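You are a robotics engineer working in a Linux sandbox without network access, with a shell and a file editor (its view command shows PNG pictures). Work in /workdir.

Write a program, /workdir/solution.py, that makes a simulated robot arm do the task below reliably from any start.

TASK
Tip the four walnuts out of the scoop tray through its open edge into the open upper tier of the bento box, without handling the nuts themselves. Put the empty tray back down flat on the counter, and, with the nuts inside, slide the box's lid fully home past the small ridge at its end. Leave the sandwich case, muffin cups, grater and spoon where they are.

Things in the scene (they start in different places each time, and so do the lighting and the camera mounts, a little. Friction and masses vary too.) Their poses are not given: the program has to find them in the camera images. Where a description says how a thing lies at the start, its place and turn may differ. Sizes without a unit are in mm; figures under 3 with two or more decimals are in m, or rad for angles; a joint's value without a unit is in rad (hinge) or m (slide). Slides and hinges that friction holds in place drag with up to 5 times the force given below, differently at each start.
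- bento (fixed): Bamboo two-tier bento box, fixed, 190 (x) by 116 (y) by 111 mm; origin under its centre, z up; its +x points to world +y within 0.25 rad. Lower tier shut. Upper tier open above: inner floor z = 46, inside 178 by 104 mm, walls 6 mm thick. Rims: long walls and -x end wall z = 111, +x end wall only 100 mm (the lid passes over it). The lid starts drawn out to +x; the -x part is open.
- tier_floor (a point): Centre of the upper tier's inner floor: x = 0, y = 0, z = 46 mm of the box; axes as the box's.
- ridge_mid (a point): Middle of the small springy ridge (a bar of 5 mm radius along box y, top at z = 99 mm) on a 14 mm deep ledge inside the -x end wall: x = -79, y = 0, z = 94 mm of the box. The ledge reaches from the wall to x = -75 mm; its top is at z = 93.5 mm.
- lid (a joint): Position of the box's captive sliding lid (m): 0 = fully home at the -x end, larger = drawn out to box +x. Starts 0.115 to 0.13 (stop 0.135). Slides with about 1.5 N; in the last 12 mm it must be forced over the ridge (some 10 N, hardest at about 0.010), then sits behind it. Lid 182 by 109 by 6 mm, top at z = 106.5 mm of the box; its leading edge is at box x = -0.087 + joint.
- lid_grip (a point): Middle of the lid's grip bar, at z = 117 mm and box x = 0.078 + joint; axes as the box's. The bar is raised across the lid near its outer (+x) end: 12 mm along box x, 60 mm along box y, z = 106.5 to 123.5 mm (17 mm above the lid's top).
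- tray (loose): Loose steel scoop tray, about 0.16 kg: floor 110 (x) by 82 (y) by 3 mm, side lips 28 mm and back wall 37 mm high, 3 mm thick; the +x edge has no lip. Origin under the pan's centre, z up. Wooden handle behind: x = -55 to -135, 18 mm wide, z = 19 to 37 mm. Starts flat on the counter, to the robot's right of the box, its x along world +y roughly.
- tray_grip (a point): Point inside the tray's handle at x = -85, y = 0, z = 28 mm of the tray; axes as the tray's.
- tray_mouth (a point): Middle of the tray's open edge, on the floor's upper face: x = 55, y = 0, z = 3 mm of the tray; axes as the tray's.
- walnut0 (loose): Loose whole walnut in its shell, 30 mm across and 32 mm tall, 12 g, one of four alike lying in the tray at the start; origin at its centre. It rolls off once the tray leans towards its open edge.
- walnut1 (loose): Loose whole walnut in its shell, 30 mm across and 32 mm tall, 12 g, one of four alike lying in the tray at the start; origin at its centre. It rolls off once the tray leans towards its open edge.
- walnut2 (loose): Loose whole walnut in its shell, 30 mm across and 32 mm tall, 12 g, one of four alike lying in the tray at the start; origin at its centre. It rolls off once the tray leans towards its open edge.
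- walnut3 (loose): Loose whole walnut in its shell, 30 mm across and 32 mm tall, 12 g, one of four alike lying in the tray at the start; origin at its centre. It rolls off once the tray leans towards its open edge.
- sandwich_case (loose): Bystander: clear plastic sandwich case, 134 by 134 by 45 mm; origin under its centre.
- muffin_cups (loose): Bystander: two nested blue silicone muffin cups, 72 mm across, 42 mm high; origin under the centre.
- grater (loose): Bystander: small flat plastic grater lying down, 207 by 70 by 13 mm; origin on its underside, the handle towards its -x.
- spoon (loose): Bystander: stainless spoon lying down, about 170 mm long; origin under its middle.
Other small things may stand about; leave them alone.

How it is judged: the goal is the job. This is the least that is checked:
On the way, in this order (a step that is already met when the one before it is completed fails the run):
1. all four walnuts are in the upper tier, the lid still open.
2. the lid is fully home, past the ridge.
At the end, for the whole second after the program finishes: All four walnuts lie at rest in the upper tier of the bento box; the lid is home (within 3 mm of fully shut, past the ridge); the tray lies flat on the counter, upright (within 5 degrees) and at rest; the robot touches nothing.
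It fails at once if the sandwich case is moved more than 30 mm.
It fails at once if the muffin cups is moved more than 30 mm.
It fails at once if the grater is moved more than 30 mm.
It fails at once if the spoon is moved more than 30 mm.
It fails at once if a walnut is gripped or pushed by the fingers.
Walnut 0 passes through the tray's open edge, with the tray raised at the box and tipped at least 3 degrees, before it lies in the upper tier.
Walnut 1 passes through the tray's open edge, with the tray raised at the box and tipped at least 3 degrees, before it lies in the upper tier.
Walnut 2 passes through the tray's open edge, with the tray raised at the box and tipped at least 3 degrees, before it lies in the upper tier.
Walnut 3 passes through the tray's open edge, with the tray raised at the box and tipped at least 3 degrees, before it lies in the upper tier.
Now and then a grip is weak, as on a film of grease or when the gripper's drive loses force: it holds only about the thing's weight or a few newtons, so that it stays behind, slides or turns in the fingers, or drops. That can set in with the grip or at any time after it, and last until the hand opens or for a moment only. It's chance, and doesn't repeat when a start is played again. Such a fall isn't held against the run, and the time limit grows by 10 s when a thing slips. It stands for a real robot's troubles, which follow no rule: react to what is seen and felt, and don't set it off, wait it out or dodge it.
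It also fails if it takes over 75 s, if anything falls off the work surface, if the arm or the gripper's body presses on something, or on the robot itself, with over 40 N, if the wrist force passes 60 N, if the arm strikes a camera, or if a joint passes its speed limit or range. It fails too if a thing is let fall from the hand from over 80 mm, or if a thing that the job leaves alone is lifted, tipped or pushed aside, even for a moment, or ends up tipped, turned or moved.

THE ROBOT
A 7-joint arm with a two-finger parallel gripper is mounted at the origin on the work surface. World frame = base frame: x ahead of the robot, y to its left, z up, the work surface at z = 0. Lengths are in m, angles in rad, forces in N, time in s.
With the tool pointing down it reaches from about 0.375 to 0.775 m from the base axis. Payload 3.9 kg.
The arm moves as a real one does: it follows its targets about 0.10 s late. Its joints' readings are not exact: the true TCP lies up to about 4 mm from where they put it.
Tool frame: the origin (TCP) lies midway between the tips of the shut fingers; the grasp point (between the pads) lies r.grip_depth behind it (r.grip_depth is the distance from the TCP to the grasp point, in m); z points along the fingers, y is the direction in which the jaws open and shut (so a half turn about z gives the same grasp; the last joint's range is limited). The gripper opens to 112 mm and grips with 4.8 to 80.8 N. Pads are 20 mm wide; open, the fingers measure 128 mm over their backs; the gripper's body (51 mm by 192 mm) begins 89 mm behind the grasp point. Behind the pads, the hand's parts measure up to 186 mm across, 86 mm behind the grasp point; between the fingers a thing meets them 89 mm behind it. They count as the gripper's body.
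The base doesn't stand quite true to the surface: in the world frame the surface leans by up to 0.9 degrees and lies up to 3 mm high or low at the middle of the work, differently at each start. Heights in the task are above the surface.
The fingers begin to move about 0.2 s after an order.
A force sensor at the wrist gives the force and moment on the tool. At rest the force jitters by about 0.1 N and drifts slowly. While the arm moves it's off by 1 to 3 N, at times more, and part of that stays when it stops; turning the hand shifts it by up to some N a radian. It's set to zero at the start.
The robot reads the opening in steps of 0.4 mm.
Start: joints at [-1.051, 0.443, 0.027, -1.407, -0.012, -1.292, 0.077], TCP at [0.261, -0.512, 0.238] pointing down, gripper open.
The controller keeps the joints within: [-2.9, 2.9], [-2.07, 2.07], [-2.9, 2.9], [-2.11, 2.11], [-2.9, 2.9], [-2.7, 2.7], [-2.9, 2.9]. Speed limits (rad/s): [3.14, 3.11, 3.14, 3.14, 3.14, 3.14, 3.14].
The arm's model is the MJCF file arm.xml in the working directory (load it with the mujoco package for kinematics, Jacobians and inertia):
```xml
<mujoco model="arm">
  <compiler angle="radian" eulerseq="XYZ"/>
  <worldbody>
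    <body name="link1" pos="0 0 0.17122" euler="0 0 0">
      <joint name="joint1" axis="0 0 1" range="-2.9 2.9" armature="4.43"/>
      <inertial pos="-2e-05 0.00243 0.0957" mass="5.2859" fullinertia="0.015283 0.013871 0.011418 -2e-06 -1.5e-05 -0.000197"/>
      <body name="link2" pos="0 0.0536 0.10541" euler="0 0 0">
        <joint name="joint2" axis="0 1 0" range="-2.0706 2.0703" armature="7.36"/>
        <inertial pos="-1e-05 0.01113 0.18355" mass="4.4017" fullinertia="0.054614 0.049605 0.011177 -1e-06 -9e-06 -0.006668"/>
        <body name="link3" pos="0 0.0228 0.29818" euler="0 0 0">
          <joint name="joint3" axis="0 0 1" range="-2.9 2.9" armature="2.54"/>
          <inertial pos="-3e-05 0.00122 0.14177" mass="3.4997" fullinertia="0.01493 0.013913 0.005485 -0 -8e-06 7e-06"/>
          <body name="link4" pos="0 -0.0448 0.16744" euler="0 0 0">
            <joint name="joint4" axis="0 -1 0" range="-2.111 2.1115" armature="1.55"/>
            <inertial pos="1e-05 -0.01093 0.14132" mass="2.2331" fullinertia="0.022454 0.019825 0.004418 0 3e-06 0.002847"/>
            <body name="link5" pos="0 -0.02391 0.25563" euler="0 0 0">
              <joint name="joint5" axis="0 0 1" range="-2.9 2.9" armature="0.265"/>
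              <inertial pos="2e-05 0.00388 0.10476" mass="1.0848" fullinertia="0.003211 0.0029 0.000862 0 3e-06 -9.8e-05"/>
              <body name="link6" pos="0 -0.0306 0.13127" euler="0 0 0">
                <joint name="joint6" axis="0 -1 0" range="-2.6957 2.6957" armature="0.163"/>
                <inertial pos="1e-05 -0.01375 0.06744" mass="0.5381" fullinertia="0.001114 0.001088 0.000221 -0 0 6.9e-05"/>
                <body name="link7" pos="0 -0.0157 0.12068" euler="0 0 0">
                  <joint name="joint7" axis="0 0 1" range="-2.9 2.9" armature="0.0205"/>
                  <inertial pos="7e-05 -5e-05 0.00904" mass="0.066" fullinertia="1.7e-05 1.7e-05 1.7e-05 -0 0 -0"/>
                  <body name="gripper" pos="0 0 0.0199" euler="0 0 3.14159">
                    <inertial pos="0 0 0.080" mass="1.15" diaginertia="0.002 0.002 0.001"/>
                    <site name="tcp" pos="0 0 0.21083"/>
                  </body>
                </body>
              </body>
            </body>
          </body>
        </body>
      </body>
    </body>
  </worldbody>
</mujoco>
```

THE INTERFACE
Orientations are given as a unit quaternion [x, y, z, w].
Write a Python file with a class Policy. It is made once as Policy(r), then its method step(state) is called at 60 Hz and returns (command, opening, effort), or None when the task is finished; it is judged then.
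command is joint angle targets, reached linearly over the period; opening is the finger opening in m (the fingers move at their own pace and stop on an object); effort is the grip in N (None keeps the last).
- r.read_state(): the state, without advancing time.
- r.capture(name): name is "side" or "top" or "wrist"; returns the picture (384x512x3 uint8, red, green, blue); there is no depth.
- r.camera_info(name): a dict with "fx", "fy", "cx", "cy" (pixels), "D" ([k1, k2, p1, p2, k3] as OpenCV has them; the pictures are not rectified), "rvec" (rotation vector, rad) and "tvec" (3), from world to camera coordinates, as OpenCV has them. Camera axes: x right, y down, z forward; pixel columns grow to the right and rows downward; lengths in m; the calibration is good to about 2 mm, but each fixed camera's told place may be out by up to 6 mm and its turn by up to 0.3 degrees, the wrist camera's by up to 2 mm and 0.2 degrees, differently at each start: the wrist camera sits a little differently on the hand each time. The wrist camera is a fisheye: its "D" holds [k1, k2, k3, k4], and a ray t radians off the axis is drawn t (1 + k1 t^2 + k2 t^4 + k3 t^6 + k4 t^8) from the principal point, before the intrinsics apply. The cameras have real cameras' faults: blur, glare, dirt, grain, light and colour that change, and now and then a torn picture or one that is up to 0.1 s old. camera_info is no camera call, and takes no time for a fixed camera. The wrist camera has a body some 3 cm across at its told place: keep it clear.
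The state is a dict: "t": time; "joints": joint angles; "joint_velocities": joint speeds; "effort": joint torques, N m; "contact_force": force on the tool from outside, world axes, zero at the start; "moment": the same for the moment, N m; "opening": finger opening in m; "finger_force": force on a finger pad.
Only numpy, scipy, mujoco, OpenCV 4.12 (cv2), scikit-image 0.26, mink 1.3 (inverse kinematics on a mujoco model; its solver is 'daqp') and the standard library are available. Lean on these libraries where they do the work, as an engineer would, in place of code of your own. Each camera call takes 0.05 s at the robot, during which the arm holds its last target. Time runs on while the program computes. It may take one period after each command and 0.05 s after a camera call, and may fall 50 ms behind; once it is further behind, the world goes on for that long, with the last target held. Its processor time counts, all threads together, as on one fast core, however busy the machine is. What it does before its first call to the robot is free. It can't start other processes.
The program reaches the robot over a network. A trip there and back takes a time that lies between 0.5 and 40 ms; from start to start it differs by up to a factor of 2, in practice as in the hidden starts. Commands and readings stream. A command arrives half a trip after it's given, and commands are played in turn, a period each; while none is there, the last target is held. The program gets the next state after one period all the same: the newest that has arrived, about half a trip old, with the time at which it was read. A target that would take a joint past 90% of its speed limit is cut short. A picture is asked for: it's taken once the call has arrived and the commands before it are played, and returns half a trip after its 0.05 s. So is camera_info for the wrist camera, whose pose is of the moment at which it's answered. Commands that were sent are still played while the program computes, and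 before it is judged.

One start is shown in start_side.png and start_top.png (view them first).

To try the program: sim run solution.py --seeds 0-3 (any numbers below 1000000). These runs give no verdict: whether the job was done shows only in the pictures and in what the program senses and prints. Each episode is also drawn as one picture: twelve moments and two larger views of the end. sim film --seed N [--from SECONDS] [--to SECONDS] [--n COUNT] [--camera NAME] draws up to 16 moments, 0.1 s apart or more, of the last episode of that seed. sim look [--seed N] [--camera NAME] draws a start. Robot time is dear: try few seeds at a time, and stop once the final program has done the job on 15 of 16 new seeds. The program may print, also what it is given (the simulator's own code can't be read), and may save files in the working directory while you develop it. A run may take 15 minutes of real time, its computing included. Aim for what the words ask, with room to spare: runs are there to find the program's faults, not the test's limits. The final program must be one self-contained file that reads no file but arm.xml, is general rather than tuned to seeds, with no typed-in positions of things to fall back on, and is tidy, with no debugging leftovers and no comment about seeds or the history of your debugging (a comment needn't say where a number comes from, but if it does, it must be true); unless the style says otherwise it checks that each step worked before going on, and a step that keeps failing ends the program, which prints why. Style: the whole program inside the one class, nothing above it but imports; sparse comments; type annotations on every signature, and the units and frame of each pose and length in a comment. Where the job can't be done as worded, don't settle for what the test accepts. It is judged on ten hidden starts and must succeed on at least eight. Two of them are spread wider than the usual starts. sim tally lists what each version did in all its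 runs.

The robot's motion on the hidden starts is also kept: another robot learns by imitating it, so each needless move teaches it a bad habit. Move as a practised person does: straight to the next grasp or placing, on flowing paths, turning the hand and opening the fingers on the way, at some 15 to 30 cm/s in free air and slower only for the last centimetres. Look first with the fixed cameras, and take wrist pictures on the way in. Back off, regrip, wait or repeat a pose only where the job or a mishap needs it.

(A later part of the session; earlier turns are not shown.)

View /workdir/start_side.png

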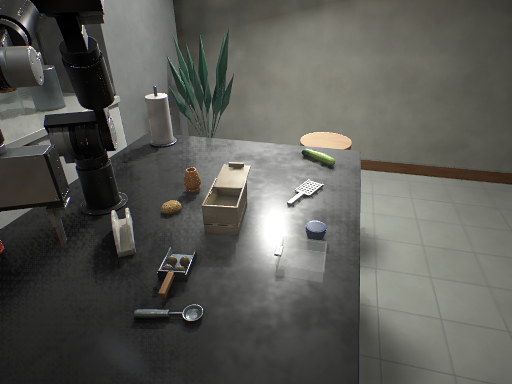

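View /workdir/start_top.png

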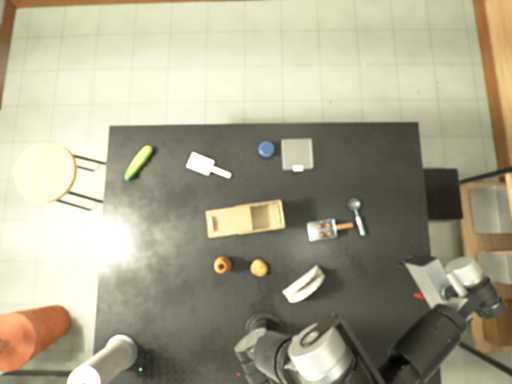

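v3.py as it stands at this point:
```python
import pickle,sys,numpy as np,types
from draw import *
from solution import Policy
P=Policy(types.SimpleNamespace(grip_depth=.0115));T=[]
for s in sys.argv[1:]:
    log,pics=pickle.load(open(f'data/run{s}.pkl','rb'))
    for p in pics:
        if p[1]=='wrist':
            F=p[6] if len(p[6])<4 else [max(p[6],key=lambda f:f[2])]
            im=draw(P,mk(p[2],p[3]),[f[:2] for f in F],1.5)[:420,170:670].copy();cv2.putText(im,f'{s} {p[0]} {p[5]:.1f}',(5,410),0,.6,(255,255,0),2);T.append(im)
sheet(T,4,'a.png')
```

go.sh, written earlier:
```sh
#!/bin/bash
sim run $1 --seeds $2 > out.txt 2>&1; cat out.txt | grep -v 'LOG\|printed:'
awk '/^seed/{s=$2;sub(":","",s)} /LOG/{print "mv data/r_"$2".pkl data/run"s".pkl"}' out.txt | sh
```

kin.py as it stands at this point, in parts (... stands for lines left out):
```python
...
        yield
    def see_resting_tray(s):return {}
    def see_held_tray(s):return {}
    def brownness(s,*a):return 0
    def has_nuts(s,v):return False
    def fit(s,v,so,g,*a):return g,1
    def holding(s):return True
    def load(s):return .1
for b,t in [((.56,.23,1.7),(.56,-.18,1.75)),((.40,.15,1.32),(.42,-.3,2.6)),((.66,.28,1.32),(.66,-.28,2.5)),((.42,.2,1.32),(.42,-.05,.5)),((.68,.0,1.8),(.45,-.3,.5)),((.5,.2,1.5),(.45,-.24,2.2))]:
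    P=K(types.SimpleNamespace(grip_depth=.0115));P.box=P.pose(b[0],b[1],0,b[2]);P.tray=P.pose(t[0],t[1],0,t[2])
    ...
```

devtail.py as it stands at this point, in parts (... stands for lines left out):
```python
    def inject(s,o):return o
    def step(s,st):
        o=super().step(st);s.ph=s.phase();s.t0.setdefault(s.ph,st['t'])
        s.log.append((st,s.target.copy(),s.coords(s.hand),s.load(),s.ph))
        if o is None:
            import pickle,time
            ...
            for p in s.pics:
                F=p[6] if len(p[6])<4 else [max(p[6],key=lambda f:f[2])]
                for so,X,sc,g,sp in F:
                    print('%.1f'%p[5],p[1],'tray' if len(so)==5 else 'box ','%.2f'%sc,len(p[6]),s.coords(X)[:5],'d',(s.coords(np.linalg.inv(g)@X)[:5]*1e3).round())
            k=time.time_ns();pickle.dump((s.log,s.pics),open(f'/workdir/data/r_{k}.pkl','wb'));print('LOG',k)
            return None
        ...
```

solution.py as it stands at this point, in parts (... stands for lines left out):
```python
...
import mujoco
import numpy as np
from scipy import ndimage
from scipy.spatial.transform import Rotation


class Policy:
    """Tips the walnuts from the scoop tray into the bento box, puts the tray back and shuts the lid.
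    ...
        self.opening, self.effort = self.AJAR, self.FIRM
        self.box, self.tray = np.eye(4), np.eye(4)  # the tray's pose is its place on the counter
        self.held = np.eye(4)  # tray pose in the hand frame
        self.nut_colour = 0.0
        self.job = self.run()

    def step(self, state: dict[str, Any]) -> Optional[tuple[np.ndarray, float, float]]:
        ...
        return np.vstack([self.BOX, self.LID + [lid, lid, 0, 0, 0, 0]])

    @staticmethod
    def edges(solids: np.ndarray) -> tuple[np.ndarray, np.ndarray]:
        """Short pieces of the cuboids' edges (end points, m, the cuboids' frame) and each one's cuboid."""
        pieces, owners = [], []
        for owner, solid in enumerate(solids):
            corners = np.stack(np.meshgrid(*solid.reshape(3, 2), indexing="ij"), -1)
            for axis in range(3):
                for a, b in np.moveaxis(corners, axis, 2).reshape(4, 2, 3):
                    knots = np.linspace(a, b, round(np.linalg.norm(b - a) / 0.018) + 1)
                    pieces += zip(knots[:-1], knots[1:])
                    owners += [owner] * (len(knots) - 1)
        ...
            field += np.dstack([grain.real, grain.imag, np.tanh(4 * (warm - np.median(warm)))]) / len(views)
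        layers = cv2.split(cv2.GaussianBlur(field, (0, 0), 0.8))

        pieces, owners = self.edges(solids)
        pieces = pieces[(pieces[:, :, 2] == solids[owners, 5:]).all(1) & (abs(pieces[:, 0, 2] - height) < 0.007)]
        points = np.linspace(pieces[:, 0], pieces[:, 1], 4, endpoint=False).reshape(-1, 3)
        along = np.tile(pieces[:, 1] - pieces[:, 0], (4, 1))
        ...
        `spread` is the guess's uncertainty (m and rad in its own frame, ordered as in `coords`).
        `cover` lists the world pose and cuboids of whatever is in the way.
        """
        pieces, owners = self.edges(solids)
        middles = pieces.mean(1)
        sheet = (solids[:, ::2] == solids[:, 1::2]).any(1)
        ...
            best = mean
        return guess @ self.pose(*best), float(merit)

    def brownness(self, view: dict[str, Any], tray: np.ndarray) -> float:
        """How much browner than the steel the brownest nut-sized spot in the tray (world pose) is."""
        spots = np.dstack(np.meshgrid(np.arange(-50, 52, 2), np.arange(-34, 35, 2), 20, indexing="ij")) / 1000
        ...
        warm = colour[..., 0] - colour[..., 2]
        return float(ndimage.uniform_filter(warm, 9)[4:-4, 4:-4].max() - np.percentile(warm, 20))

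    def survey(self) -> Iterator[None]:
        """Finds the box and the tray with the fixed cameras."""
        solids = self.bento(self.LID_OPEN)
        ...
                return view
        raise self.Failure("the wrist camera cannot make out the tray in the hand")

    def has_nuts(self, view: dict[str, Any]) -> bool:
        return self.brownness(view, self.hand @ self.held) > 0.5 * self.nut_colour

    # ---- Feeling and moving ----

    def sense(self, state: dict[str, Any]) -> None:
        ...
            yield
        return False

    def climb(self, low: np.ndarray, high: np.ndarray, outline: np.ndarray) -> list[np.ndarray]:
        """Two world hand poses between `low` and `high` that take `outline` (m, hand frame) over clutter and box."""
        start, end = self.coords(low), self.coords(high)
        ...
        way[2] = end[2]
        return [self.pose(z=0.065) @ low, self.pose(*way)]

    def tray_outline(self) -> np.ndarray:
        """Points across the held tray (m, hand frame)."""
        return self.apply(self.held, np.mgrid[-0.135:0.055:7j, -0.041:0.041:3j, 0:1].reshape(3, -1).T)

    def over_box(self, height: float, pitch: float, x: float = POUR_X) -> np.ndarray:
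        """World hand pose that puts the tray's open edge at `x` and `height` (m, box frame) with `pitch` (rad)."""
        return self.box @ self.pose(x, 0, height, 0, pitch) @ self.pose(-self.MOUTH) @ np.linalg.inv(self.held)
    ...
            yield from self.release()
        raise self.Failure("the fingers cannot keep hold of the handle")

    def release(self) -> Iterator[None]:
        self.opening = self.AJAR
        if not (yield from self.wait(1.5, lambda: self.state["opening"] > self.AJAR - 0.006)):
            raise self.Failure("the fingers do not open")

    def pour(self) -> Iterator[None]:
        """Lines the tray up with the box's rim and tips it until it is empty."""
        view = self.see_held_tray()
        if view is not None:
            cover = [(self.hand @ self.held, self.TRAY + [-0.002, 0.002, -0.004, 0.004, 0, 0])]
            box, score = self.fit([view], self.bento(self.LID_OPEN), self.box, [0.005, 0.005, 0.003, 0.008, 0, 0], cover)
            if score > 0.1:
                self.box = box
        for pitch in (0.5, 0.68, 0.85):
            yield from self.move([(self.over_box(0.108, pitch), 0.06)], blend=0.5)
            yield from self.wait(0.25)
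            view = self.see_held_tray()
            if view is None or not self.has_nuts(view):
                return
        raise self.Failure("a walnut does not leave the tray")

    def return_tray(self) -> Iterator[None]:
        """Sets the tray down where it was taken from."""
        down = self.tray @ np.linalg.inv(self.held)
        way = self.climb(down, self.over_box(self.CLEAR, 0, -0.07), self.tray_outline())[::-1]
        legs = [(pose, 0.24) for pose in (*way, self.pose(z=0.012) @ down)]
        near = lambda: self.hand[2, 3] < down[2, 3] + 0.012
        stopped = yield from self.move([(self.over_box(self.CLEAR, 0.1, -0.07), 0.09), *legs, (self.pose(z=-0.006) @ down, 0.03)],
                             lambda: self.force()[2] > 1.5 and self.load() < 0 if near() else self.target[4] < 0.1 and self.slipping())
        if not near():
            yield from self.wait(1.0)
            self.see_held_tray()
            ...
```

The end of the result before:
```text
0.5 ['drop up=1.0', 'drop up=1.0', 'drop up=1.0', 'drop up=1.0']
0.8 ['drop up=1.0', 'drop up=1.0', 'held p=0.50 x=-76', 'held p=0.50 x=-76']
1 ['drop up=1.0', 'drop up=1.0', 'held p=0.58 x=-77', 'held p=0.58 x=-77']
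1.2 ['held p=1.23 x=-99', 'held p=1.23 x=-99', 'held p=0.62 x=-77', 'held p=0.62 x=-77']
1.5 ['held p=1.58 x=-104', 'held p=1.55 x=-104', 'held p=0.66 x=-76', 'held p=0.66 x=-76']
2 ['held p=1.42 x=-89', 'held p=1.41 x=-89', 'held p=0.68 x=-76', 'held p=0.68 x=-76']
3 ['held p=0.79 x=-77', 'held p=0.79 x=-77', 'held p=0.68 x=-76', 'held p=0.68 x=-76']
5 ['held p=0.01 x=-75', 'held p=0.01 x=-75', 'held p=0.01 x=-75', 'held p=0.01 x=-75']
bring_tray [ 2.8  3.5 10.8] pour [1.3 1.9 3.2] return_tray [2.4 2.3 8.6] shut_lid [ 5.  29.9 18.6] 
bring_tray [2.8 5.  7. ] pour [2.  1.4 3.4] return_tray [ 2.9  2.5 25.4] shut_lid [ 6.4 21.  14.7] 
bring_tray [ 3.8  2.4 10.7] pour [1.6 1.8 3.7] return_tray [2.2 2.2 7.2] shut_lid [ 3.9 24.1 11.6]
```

```bash
cd /workdir; cat > m1.py <<'E'
import pickle,sys,numpy as np,mujoco
from scipy import ndimage
np.set_printoptions(precision=4,suppress=True,linewidth=200)
m=mujoco.MjModel.from_xml_path('arm.xml');d=mujoco.MjData(m)
for s in sys.argv[1:]:
    log,pics=pickle.load(open(f'data/run{s}.pkl','rb'));g=lambda k:np.array([l[0][k] for l in log]);t=g('t')
    V=[];R=[]
    for l in log:
        d.qpos=l[0]['joints'];d.qvel=l[0]['joint_velocities'];mujoco.mj_forward(m,d);v=np.zeros(6)
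        mujoco.mj_objectVelocity(m,d,mujoco.mjtObj.mjOBJ_SITE,0,v,0);V.append(v);R.append(d.site_xmat[0].reshape(3,3)*[1,-1,-1])
    V=np.array(V);R=np.array(R);n=6
    A=(V[n:]-V[:-n])/np.maximum(t[n:]-t[:-n],.01)[:,None];Rm=R[n//2:-n//2];loc=lambda x:np.einsum('nij,ni->nj',Rm,x)
    M=loc(ndimage.uniform_filter1d(g('moment'),n+1,axis=0)[n//2:-n//2]);f=loc(A[:,3:]+[0,0,9.81]);al=loc(A[:,:3]);tt=t[n//2:-n//2];F=g('contact_force')[3:-3]
    X=np.c_[f[:,0],al[:,1],f[:,2]/9.81];T=[p[5] for p in pics if p[1]=='wrist']
    for nm,k in [('free',(tt<T[0]+.8)&(tt>T[0]-1.2)),('full',(tt>T[0]+2.1)&(tt<T[1]+.8)),('empty',(tt>T[2])&(tt<T[2]+2))]:
        c=np.linalg.lstsq(X[k],M[k,1])[0];r=M[k,1]-X[k]@c;print(s,nm,c,r.std().round(4),F[k,2].mean().round(2),end=' | ')
    print()
E
python m1.py 3 4 5 6
```

```text
3 free [0.1111 0.013  0.0012] 0.0041 -0.02 | 3 full [0.1634 0.0124 0.125 ] 0.0047 -2.44 | 3 empty [0.1531 0.0114 0.0911] 0.0046 -2.03 | 
4 free [ 0.1051  0.0184 -0.0106] 0.0031 -0.07 | 4 full [0.1644 0.0102 0.1216] 0.0045 -2.49 | 4 empty [0.154  0.0124 0.0862] 0.0054 -1.82 | 
5 free [0.1019 0.025  0.0183] 0.0057 0.33 | 5 full [0.1648 0.0127 0.1497] 0.0062 -2.6 | 5 empty [0.1566 0.0132 0.1086] 0.006 -1.4 | 
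6 free [0.1087 0.0128 0.0148] 0.0037 -0.01 | 6 full [0.161  0.0119 0.1475] 0.0048 -2.1 | 6 empty [0.1575 0.0093 0.1166] 0.0058 -1.6 |
```

```bash
cd /workdir; cat > edit.py <<'E'
s=open('solution.py').read()
def rep(a,b):
    global s
    assert s.count(a)==1,a
    s=s.replace(a,b)
def between(a,b,new):
    global s
    i=s.index(a);j=s.index(b,i) if b else len(s);s=s[:i]+new+s[j:]
def save():open('solution.py','w').write(s)
E
python - <<'E'
from edit import *
between('    GRASP = ','    AJAR','''    GRASP = (-0.075, 0.0, 0.027, 0.0, -0.28)  # hand x, y, z (m), yaw, pitch (rad), tray frame; sees past the mouth
    CENTRE = np.array([-0.017, 0.0, 0.012])  # m, tray frame, centre of mass
    MOUTH = 0.055  # m, tray x of the open edge
    POUR_X = -0.046  # m, box x of the open edge while pouring
    CLEAR = 0.133  # m, height above the counter at which the tray clears the box
    CLUTTER = 0.065  # m, height above the counter at which it clears the other things
    LEAN = -0.07  # rad, world pitch of the full tray in transit
    FULL, EMPTY = 0.22, 0.172  # kg, the tray as the wrist feels it
''')
rep("        self.nut_colour = 0.0\n","        self.tare = 0.0  # N m\n        self.nut_colour = 0.0\n")
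rep('def edges(solids: np.ndarray)','def edges(solids: np.ndarray, size: float = 0.014)')
rep('"""Short pieces of the cuboids\' edges (end points, m, the cuboids\' frame) and each one\'s cuboid."""','"""The cuboids\' edges in pieces of about `size` (m): their ends (m, same frame) and their cuboids."""')
rep('/ 0.018) + 1','/ size) + 1')
rep("        pieces, owners = self.edges(solids)\n        middles","        pieces, owners = self.edges(solids, 0.008 if cover else 0.018)\n        middles")
between('    def brownness','    def survey','''    def count_nuts(self, view: dict[str, Any], tray: np.ndarray) -> int:
        """Counts the spots in the tray (world pose) that are as brown as the nuts in the first picture."""
        spots = np.dstack(np.meshgrid(np.arange(-50, 50, 2), np.arange(-32, 33, 2), 20, indexing="ij"))  # mm, tray frame
        colour = np.log(self.sample(view, self.project(view, self.apply(tray, spots / 1000))) + 0.01)
        warm = colour[..., 0] - colour[..., 2]
        brown = ndimage.uniform_filter(warm, 9) - np.percentile(warm, 20)
        self.nut_colour = self.nut_colour or float(brown[4:-4, 4:-4].max())
        peaks = peak_local_max(brown[4:-4, 4:-4], min_distance=11, threshold_abs=0.55 * self.nut_colour,
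                               footprint=np.ones((5, 5)), exclude_border=False, p_norm=2)
        return len(peaks)

''')
rep("from scipy.spatial.transform import Rotation\n","from scipy.spatial.transform import Rotation\nfrom skimage.feature import peak_local_max\n")
between('    def has_nuts','    # ---- Feeling','''    def see_box(self, view: dict[str, Any]) -> None:
        """Refines the box's pose from the rim that shows around the held tray."""
        cover = [(self.hand @ self.held, self.TRAY + [-0.002, 0.002, -0.004, 0.004, 0, 0])]
        box, score = self.fit([view], self.BOX, self.box, [0.005, 0.005, 0.003, 0.01, 0, 0], cover)
        if score > 0.1:
            self.box = box

''')
between('    def load(','    def aim(','''    def load(self, mass: float) -> float:
        """Moment about the jaw axis (N m) that the hand and a firmly held tray of `mass` (kg) don't account for."""
        times, velocity, spin, _, moment = np.swapaxes(self.recent, 0, 1)
        span = max(times[-1, 0] - times[0, 0], 1 / self.RATE)
        axes = self.hand[:3, :3]
        felt = ((velocity[-1] - velocity[0]) / span + [0, 0, 9.81]) @ axes
        lever = self.apply(self.held, self.CENTRE) - [0, 0, 0.228]  # m, from the sensor, hand axes
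        first_moment, inertia = mass * lever + [0, 0, -0.11], 0.013  # kg m and kg m^2, with the hand's own
        expected = np.cross(felt, first_moment) + inertia * (spin[-1] - spin[0]) @ axes / span
        return float((moment.mean(0) @ axes - expected)[1] - self.tare)

    def holding(self) -> bool:
        return 0.013 < self.state["opening"] < 0.026  # m

    def slipping(self, mass: float, tolerance: float) -> bool:
        """Whether the grip has weakened or the raised tray (kg) no longer weighs as it should (N m)."""
        raised = self.hand[2, 3] > (self.tray @ np.linalg.inv(self.held))[2, 3] + 0.007
        weak = not self.holding() or self.state["finger_force"] < 0.75 * self.FIRM
        return weak or (raised and abs(self.load(mass)) > tolerance)

    def droop(self) -> float:
        """How far the tray has turned down in the fingers (rad)."""
        return float(np.arctan2(-self.held[2, 0], self.held[0, 0]) + self.GRASP[4])

''')
between('    def climb(','    def tray_outline','''    def release(self) -> Iterator[None]:
        self.opening = self.AJAR
        if not (yield from self.wait(2.0, lambda: self.state["opening"] > self.AJAR - 0.007)):
            raise self.Failure("the fingers do not open")

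    def grip(self, tray: np.ndarray) -> Iterator[None]:
        """Shuts the fingers on the handle of the tray resting at a world pose."""
        self.held = np.linalg.inv(self.pose(*self.GRASP))
        yield from self.move([(tray @ self.pose(*self.GRASP), 0.12)], blend=0.4)
        self.opening, self.effort = 0.0, self.FIRM
        yield from self.wait(0.15)
        self.tare += self.load(0)
        yield from self.wait(0.7, lambda: self.state["finger_force"] > 0.9 * self.FIRM)

    def near_box(self, start: np.ndarray, end: np.ndarray, outline: np.ndarray) -> list[np.ndarray]:
        """Those world hand poses on the line from `start` to `end` that bring `outline` (m, hand frame) near the box."""
        near = []
        for way in np.linspace(self.coords(start), self.coords(end), 13):
            x, y, _ = self.apply(np.linalg.inv(self.box) @ self.pose(*way), outline).T
            if np.hypot(np.minimum(x + 0.095, 0), np.maximum(abs(y) - 0.058, 0)).min() < 0.05:
                near.append(self.pose(*way))
        return near

    def climb(self, low: np.ndarray, high: np.ndarray, outline: np.ndarray) -> list[np.ndarray]:
        """Two world hand poses between `low` and `high` that take `outline` (m, hand frame) over clutter and box."""
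        entry = [*self.near_box(low, high, outline), high.copy()][0]
        entry[2, 3] = high[2, 3]
        return [self.pose(z=self.CLUTTER) @ low, entry]

''')
between('    def over_box(',None,'''    def over_box(self, x: float, y: float, z: float, pitch: float) -> np.ndarray:
        """World hand pose that puts the tray's open edge at x, y, z (m, box frame) with `pitch` (rad)."""
        return self.box @ self.pose(x, y, z, 0, pitch) @ self.pose(-self.MOUTH) @ np.linalg.inv(self.held)

    # ---- The job ----

    def run(self) -> Iterator[None]:
        self.arm.update(np.array(self.state["joints"]))
        self.target = self.coords(self.hand)
        yield from self.survey()
        yield from self.bring_tray()
        yield from self.pour()
        placed = yield from self.return_tray()
        yield from self.shut_lid()
        if not placed:
            self.check_fallen_tray()
        print("Done: tray emptied into the box and back on the counter, lid home.")

    def bring_tray(self) -> Iterator[None]:
        """Takes the tray by its handle and carries it until its open edge is over the box."""
        grasp = self.tray @ self.pose(*self.GRASP)
        yield from self.move([(self.pose(z=0.09) @ grasp, 0.28), (self.pose(z=0.05) @ grasp, 0.2)])
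        for attempt in range(self.TRIES):
            yield from self.wait(0.05)
            surveyed, view = self.tray, self.see_resting_tray()
            if view is None:
                raise self.Failure("the wrist camera does not find the tray on the counter")
            if self.count_nuts(view, self.tray) == 0:
                raise self.Failure("the walnuts have rolled out of the tray")
            if attempt == 0:  # most of the fixed cameras' error is common to tray and box
                self.box = self.pose(*(0.7 * (self.tray - surveyed)[:3, 3])) @ self.box
            yield from self.grip(self.tray)

            # A slow lift-off shows a weak grip before the tray can lean enough to lose a nut.
            grasp = self.pose(*self.target)
            lifted = self.pose(z=0.01) @ grasp @ self.pose(pitch=self.LEAN)
            above = self.over_box(self.POUR_X, 0, self.CLEAR + 0.006, self.LEAN / 2)
            legs = [(lifted, 0.03)] + [(way, 0.25) for way in (*self.climb(lifted, above, self.tray_outline()), above)]
            if not (yield from self.move(legs, lambda: self.slipping(self.FULL, 0.08 + 0.03 * attempt))):
                return
            print("The grip slipped with the tray full.")
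            if np.linalg.norm((self.hand - grasp)[:3, 3]) > 0.05:
                yield from self.resume_carry()
                return
            yield from self.move([(self.pose(z=0.008) @ grasp, 0.3), (self.pose(z=0.001) @ grasp, 0.04)], blend=0.15)
            yield from self.release()
        raise self.Failure("the fingers cannot keep hold of the handle")

    def resume_carry(self) -> Iterator[None]:
        """After a slip in the air: levels the tray and goes on to the box, unless the nuts are lost."""
        x, y, _ = self.apply(np.linalg.inv(self.box) @ self.pose(*self.target) @ self.held, np.array([self.MOUTH, 0, 0]))
        if x > self.POUR_X - 0.025 and abs(y) < 0.025:  # m, box frame: the tray has sunk onto the box's wall
            return
        yield from self.wait(0.15)
        view = self.see_held_tray()
        if view is not None and self.droop() < 0.45 and self.count_nuts(view, self.hand @ self.held) > 0:
            above = self.over_box(self.POUR_X, 0, self.CLEAR + 0.006, self.LEAN)
            level = self.pose(*self.target[:2], above[2, 3], self.target[3], self.coords(above)[4])
            yield from self.move([(level, 0.2)], blend=0.3)
            if not (yield from self.move([(above, 0.2)], lambda: np.linalg.norm(self.force()) > 12)):
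                return
        if view is not None:
            yield from self.lay_down()
        raise self.Failure("the tray slipped on the way and spilled walnuts, which may not be handled")

    def pour(self) -> Iterator[None]:
        """Lines the tray up with the box's rim and tips it until it is empty."""
        yield from self.wait(0.08)
        view = self.see_held_tray()
        if view is None:
            raise self.Failure("the tray fell from the hand before it was emptied")
        self.see_box(view)
        for pitch in (0.5, 0.68, 0.85):  # rad
            yield from self.move([(self.over_box(self.POUR_X, 0, 0.107, pitch), 0.06)], blend=0.5)
            yield from self.wait(0.25)
            view = self.see_held_tray()
            if view is None or self.count_nuts(view, self.hand @ self.held) == 0:
                return
        raise self.Failure("a walnut does not leave the tray")

    def regrip_on_rim(self) -> Iterator[None]:
        """Rests a slipping tray across a corner of the box's rim and takes a fresh grip."""
        side = 0.038  # m, box y
        yield from self.move([(self.over_box(-0.04, 0, 0.121, -0.12), 0.08), (self.over_box(-0.025, side, 0.123, -0.12), 0.06),
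                              (self.over_box(0.008, side, 0.112, 0), 0.05)],
                             lambda: np.linalg.norm(self.force()) > 15, 0.3)
        yield from self.release()
        yield from self.wait(0.1)
        tray, score = self.fit([self.look("wrist")], self.TRAY, self.hand @ self.held, [0.008, 0.004, 0.005, 0.04, 0.04, 0.02])
        if score > 0.3:
            yield from self.grip(tray)
            yield from self.move([(self.pose(z=0.025) @ self.pose(*self.target), 0.1)], blend=0.3)

    def return_tray(self) -> Generator[None, None, bool]:
        """Sets the tray down where it was taken from. True if it is then seen lying there."""
        legs = [(self.over_box(-0.065, 0, self.CLEAR, 0.1), 0.09)]
        if self.holding() and (self.droop() > 0.2 or self.slipping(self.EMPTY, 0.065)):
            print("The grip slipped at the box.")
            yield from self.regrip_on_rim()
            legs = []
        down = self.tray @ np.linalg.inv(self.held)
        rise, entry = self.climb(down, self.over_box(-0.065, 0, self.CLEAR, 0), self.tray_outline())
        legs += [(entry, 0.25), (rise, 0.25), (self.pose(z=0.03) @ down, 0.2), (self.pose(z=0.008) @ down, 0.08),
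                 (self.pose(z=-0.008) @ down, 0.02)]

        def low() -> bool:
            return self.hand[2, 3] < down[2, 3] + 0.012  # m

        def interrupted() -> bool:
            return self.force()[2] > 0.5 if low() else self.slipping(self.EMPTY, 0.065)

        if (yield from self.move(legs, interrupted, 0.5)) and not low():
            print("The grip slipped with the tray empty.")
            return (yield from self.lay_down())
        self.target[2] = self.hand[2, 3] - 0.001
        yield from self.release()
        return self.see_resting_tray() is not None

    def lay_down(self) -> Generator[None, None, bool]:
        """Puts a drooping tray's open edge on the counter and lowers the handle about it. True if it then lies there."""
        yield from self.wait(0.4)
        if self.see_held_tray() is None:
            print("The tray fell from the hand.")
            yield from self.release()
            return False
        droop = self.droop()
        lean = 0.0 if droop < 0.15 else max(min(droop, 1.25), droop - 0.5)  # rad, tray pitch at touchdown
        hinge = self.tray @ self.pose(self.MOUTH)
        arc = [hinge @ self.pose(pitch=pitch) @ self.pose(-self.MOUTH) @ np.linalg.inv(self.held) @ self.pose(pitch=lean - pitch)
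               for pitch in np.linspace(lean, 0, 9)]
        here = self.pose(*self.target)
        clearance = self.CLEAR if self.near_box(here, arc[0], self.tray_outline()) else self.CLUTTER
        above = self.pose(z=clearance) @ arc[0]
        legs = [(self.pose(z=0.015) @ arc[0], 0.15), (arc[0], 0.04)]
        if np.linalg.norm((here - above)[:2, 3]) > 0.01:
            here[2, 3] = above[2, 3]
            legs = [(here, 0.15), (above, 0.18), *legs]
        yield from self.move(legs, lambda: np.linalg.norm(self.force()) > 12, 0.4)
        self.effort = self.LOOSE
        yield from self.move([(way, 0.09) for way in arc[1:]], lambda: np.linalg.norm(self.force()) > 20, 0.5)
        yield from self.release()
        yield from self.wait(0.1)
        return self.see_resting_tray() is not None

    def check_fallen_tray(self) -> None:
        """Makes sure with the fixed cameras that the tray lies upright somewhere on the counter."""
        views = [self.look("top"), self.look("side")]
        if self.search(views, self.TRAY, self.TRAY[0], 0.033, np.linspace(-np.pi, np.pi, 54))[1] < 0.48:
            raise self.Failure("the lid is home, but the tray is not seen lying flat on the counter")

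    def shut_lid(self) -> Iterator[None]:
        """Pushes the lid's bar with the fingertips until the lid has passed the ridge and meets its stop."""
        home, start, height = 0.094, 0.243, 0.124  # m, box frame: hand x at the shut and behind the open lid, and z
        trace: list[tuple[float, float]] = []  # hand x (m, box frame) and the push (N)

        def at(x: float, lift: float = 0) -> np.ndarray:
            return self.box @ self.pose(x, 0, height + lift)

        def clicked() -> bool:
            """The push peaked on the ridge, fell off behind it, and is now past that peak."""
            x, push = np.array(trace).T
            ridge, valley = push[abs(x - x[-1] - 0.0105) < 0.004], push[abs(x - x[-1] - 0.0035) < 0.003]
            return x[-1] < home + 0.02 and valley.min(initial=np.inf) + 3 < ridge.max(initial=0) < push[-1] - 2

        def stalled() -> bool:
            trace.append((self.apply(np.linalg.inv(self.box), self.hand[:3, 3])[0], self.force() @ self.box[:3, 0]))
            return np.linalg.norm(self.force()) > 36 or (trace[-1][1] > 10 and clicked())

        above = at(start - 0.012, 0.04)
        here = self.pose(*self.target)
        rise, entry = self.climb(here, above, np.zeros((1, 3)))
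        rise[2, 3] = min(rise[2, 3], max(above[2, 3], here[2, 3] + 0.03))
        legs = [(rise, 0.22), (entry, 0.28), (above, 0.28), (at(start + 0.004, 0.02), 0.15), (at(start), 0.07)]
        for _ in range(self.TRIES):
            yield from self.move([*legs, (at(home + 0.02), 0.13), (at(home - 0.04), 0.03)], stalled, 0.5)
            x = trace[-1][0]
            yield from self.move([(at(x + 0.008), 0.09), (at(x + 0.014, 0.003), 0.09), (at(x + 0.02, 0.04), 0.15)], blend=0.3)
            if clicked():
                return
            behind = min(max(x, home) + 0.035, start + 0.02)
            legs = [(at(behind, 0.02), 0.15), (at(behind), 0.07)]
        raise self.Failure("the lid does not click home")
''')
save()
E
sed -i 's/def brownness(s,\*a):/def count_nuts(s,*a):/; s/b=super().brownness(\*a);print(.brown %.2f.%b,end=. .)/b=super().count_nuts(*a);print("nuts",b,end=" ")/; s/s.load(),s.ph/s.load(0 if not s.holding() else s.FULL if s.ph=="bring_tray" else s.EMPTY),s.ph/; s/if len(so)==5/if so is s.TRAY/' devtail.py
sed -i 's/def brownness(s,\*a):return 0/def count_nuts(s,*a):return 4*(s.opening>0)/; s/def load(s):return .1/def load(s,m):return 0/' kin.py; python kin.py | grep err;  cat solution.py devtail.py > dev.py; ./go.sh dev.py 7-12; python v3.py 7 8 9 10 11
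```

View /workdir/a.png

```text
27.4 err [0.    0.    0.    0.005 0.007 0.004] [ 0.717 14.583  0.55   1.067  8.6    1.8  ] 
28.2 err [0.002 0.001 0.001 0.022 0.017 0.041] [ 6.3    6.267  6.3   10.683  9.517  6.317] 
29.4 err [0.005 0.003 0.001 0.006 0.126 0.085] [ 4.733 16.9   16.85   2.2    4.733 16.9  ] 
25.5 err [0.004 0.002 0.001 0.004 0.07  0.095] [4.017 4.083 1.883 1.817 4.    4.05 ] 
26.9 err [0.    0.    0.    0.006 0.011 0.012] [5.133 8.633 0.583 0.967 1.017 5.1  ] 
27.9 err [0.    0.    0.    0.005 0.01  0.003] [0.8   9.15  0.55  1.033 9.067 0.633] 
seed 7: ran (21.59 s, 0.37 s of it while the program computed)
  peaks (forces smoothed over 0.04 s; joint_speed as a share of its limit): {'wrist_N': 25.26, 'joint_speed': 0.46}
    search 0.60 search 0.77 nuts 4 nuts 1 nuts 0 Done: tray emptied into the box and back on the counter, lid home.
    {'bring_tray': 0.0, 'pour': 6.8, 'return_tray': 10.1, 'shut_lid': 13.8}
    0.0 side box  0.28 2 [ 0.4417  0.227  -0.      1.419   0.    ] d [  3.   1.  -0. -12.   0.]
    0.0 side tray 0.32 2 [ 0.4647 -0.1504  0.      1.7728 -0.    ] d [  6.  -0.   0. -31.  -0.]
    3.1 wrist tray 0.55 1 [ 0.4653 -0.1519  0.0002  1.757  -0.    ] d [ -2.  -0.   0. -16.  -0.]
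    6.8 wrist tray 0.58 2 [ 0.4282  0.1273  0.1353  1.4087 -0.0481] d [  1.  -0.  -3. -15. -10.]
    6.8 wrist box  0.27 2 [ 0.4465  0.2273  0.002   1.418  -0.    ] d [ 2. -4.  2. -1. -0.]
    8.8 wrist tray 0.57 1 [0.4307 0.1355 0.1379 1.4215 0.5119] d [-2.  1.  2.  1. 14.]
    10.1 wrist tray 0.55 1 [0.4329 0.1407 0.1433 1.4174 0.6764] d [-0.  0. -1. -2. -3.]
    13.8 wrist tray 0.53 1 [ 0.4657 -0.1507  0.0012  1.7697 -0.    ] d [ 1. -1.  1. 13. -0.]
seed 8: ran (19.12 s, 0.35 s of it while the program computed)
  peaks (forces smoothed over 0.04 s; joint_speed as a share of its limit): {'wrist_N': 19.27, 'joint_speed': 0.47}
    search 0.68 search 0.75 nuts 4 nuts 0 Done: tray emptied into the box and back on the counter, lid home.
    {'bring_tray': 0.0, 'pour': 6.2, 'return_tray': 8.3, 'shut_lid': 11.6}
    0.0 side box  0.30 2 [0.5085 0.1753 0.     1.6597 0.    ] d [-5. -2.  0. 19.  0.]
    0.0 side tray 0.31 2 [ 0.4989 -0.1871 -0.      1.102  -0.    ] d [ 1. -0. -0. -2. -0.]
    2.6 wrist tray 0.56 1 [ 0.4978 -0.1862 -0.0002  1.0991  0.    ] d [ 0.  1. -0. -3.  0.]
    6.3 wrist tray 0.58 2 [ 0.5171  0.0797  0.1387  1.6509 -0.0375] d [  2.  -0.   0. -12.  -1.]
    6.3 wrist box  0.18 2 [0.5086 0.1796 0.0017 1.6544 0.    ] d [ 4. -1.  2. -5.  0.]
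    8.3 wrist tray 0.59 1 [0.5153 0.0845 0.1337 1.6535 0.496 ] d [ 0.  1. -2.  0. -5.]
    11.6 wrist tray 0.54 1 [ 0.4975 -0.1871  0.0009  1.098   0.    ] d [-1. -0.  1. -1.  0.]
seed 9: ran (18.58 s, 0.37 s of it while the program computed)
  peaks (forces smoothed over 0.04 s; joint_speed as a share of its limit): {'wrist_N': 15.83, 'joint_speed': 0.43}
    search 0.63 search 0.71 nuts 4 nuts 0 Done: tray emptied into the box and back on the counter, lid home.
    {'bring_tray': 0.0, 'pour': 6.1, 'return_tray': 8.2, 'shut_lid': 11.1}
    0.0 side box  0.25 2 [ 0.5694  0.0668 -0.      1.6481 -0.    ] d [ 3.  0. -0.  7. -0.]
    0.0 side tray 0.27 2 [ 0.5282 -0.1718 -0.      1.1336  0.    ] d [ 1.  7. -0. 29.  0.]
    2.7 wrist tray 0.55 1 [ 0.5285 -0.1777 -0.0009  1.1086  0.    ] d [ -5.  -3.  -1. -25.  -0.]
    6.2 wrist tray 0.58 2 [ 0.5788 -0.033   0.138   1.6475 -0.0499] d [  4.  -1.   0.   0. -13.]
    6.2 wrist box  0.23 2 [ 0.573   0.0795  0.0002  1.6529 -0.    ] d [17. -5.  1.  5. -0.]
    8.2 wrist tray 0.57 1 [ 0.5804 -0.0164  0.1355  1.6484  0.4999] d [-2.  1.  1. -3. -1.]
    11.1 wrist tray 0.54 1 [ 0.5295 -0.1784 -0.0003  1.1072  0.    ] d [-0. -1.  1. -1.  0.]
seed 10: ran (13.29 s, 0.42 s of it while the program computed)
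  peaks (forces smoothed over 0.04 s; joint_speed as a share of its limit): {'wrist_N': 7.73, 'joint_speed': 0.46}
    search 0.57 search 0.64 nuts 4 The grip slipped with the tray full.
    nuts 6 nuts 2 nuts 2 nuts 2 Stopped: a walnut does not leave the tray
    {'bring_tray': 0.0, 'pour': 7.2}
    0.0 side box  0.21 2 [ 0.4603  0.0575 -0.      1.3672  0.    ] d [-3.  1. -0.  6.  0.]
    0.0 side tray 0.24 2 [ 0.4873 -0.136  -0.      1.5878  0.    ] d [-4. -1. -0. 17.  0.]
    3.0 wrist tray 0.55 1 [ 0.4883 -0.1458  0.0002  1.5673  0.    ] d [-10.  -1.   0. -21.  -0.]
    5.6 wrist tray 0.50 1 [ 0.4803 -0.1273  0.1159  1.5455 -0.0421] d [  3.   4. -13.   8.  25.]
    7.2 wrist tray 0.48 2 [ 0.4433 -0.0489  0.1352  1.3581 -0.1191] d [  1.  -3.  -1.  -9. -49.]
    7.2 wrist box  0.26 2 [ 0.4642  0.0472  0.0009  1.3731 -0.    ] d [-3. -4.  1.  6. -0.]
    9.4 wrist tray 0.43 1 [ 0.4436 -0.0463  0.1322  1.3878  0.5305] d [-2.  1. -3. 10. 31.]
    10.7 wrist tray 0.40 1 [ 0.4475 -0.0381  0.1441  1.3706  0.671 ] d [-1. -0.  1. -4. -8.]
    11.9 wrist tray 0.40 1 [ 0.4485 -0.0324  0.1489  1.3757  0.8448] d [ 0.  0. -1.  0. -4.]
seed 11: ran (22.52 s, 0.34 s of it while the program computed)
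  peaks (forces smoothed over 0.04 s; joint_speed as a share of its limit): {'wrist_N': 16.85, 'joint_speed': 0.47}
    search 0.57 search 0.72 nuts 4 nuts 0 The grip slipped with the tray empty.
    Done: tray emptied into the box and back on the counter, lid home.
    {'bring_tray': 0.0, 'pour': 7.0, 'return_tray': 9.1, 'shut_lid': 14.9}
    0.0 side box  0.25 2 [ 0.4785  0.1728 -0.      1.3369  0.    ] d [ 3. -8. -0. 46.  0.]
    0.0 side tray 0.37 2 [ 0.4492 -0.2363  0.      2.1058 -0.    ] d [  1.  -5.   0. -48.  -0.]
    3.2 wrist tray 0.58 1 [ 0.4484 -0.24   -0.0009  2.0932 -0.    ] d [ -3.   3.  -1. -13.  -0.]
    7.1 wrist tray 0.62 2 [ 0.4562  0.0728  0.1339  1.3345 -0.0463] d [  1.  -1.  -3.  -7. -10.]
    7.1 wrist box  0.26 2 [ 0.484   0.1792 -0.0014  1.3401  0.    ] d [10. -4. -1.  3.  0.]
    9.1 wrist tray 0.61 1 [0.4621 0.0877 0.1325 1.3397 0.4966] d [-1. -0. -0. -1. -2.]
    10.3 wrist tray 0.61 1 [0.4579 0.0687 0.1368 1.3416 0.196 ] d [-0.  1.  3. -4.  2.]
    14.9 wrist tray 0.56 1 [ 0.448  -0.239   0.0001  2.097  -0.    ] d [ 1. -0.  1.  4.  0.]
seed 12: ran (19.84 s, 0.33 s of it while the program computed)
  peaks (forces smoothed over 0.04 s; joint_speed as a share of its limit): {'wrist_N': 16.93, 'joint_speed': 0.44}
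    search 0.73 search 0.75 nuts 4 nuts 0 Done: tray emptied into the box and back on the counter, lid home.
    {'bring_tray': 0.0, 'pour': 6.6, 'return_tray': 8.7, 'shut_lid': 12.1}
    0.0 side box  0.35 2 [0.5068 0.2562 0.     1.3821 0.    ] d [ 5. -4.  0. 21.  0.]
    0.0 side tray 0.36 2 [ 0.5007 -0.0592  0.      2.0378  0.    ] d [1. 1. 0. 0. 0.]
    3.2 wrist tray 0.56 1 [ 0.5067 -0.065   0.0007  2.0166  0.    ] d [ -8.  -3.   1. -21.   0.]
    6.7 wrist tray 0.63 2 [ 0.4939  0.1534  0.1399  1.3744 -0.0407] d [  1.  -1.   2. -10.  -4.]
    6.7 wrist box  0.25 2 [0.5184 0.2687 0.0017 1.3853 0.    ] d [18. -4.  1.  3.  0.]
    8.7 wrist tray 0.55 1 [0.5003 0.1737 0.1312 1.387  0.4983] d [ 0.  0. -5.  4. -1.]
    12.1 wrist tray 0.54 1 [ 0.5069 -0.0652  0.0011  2.019   0.    ] d [-0. -0.  0.  2.  0.]
seed 7 drawn, picture: /workdir/pics/film_28_7.png
seed 8 drawn, picture: /workdir/pics/film_28_8.png
seed 9 drawn, picture: /workdir/pics/film_28_9.png
seed 10 drawn, picture: /workdir/pics/film_28_10.png
seed 11 drawn, picture: /workdir/pics/film_28_11.png
seed 12 drawn, picture: /workdir/pics/film_28_12.png
6 run
```

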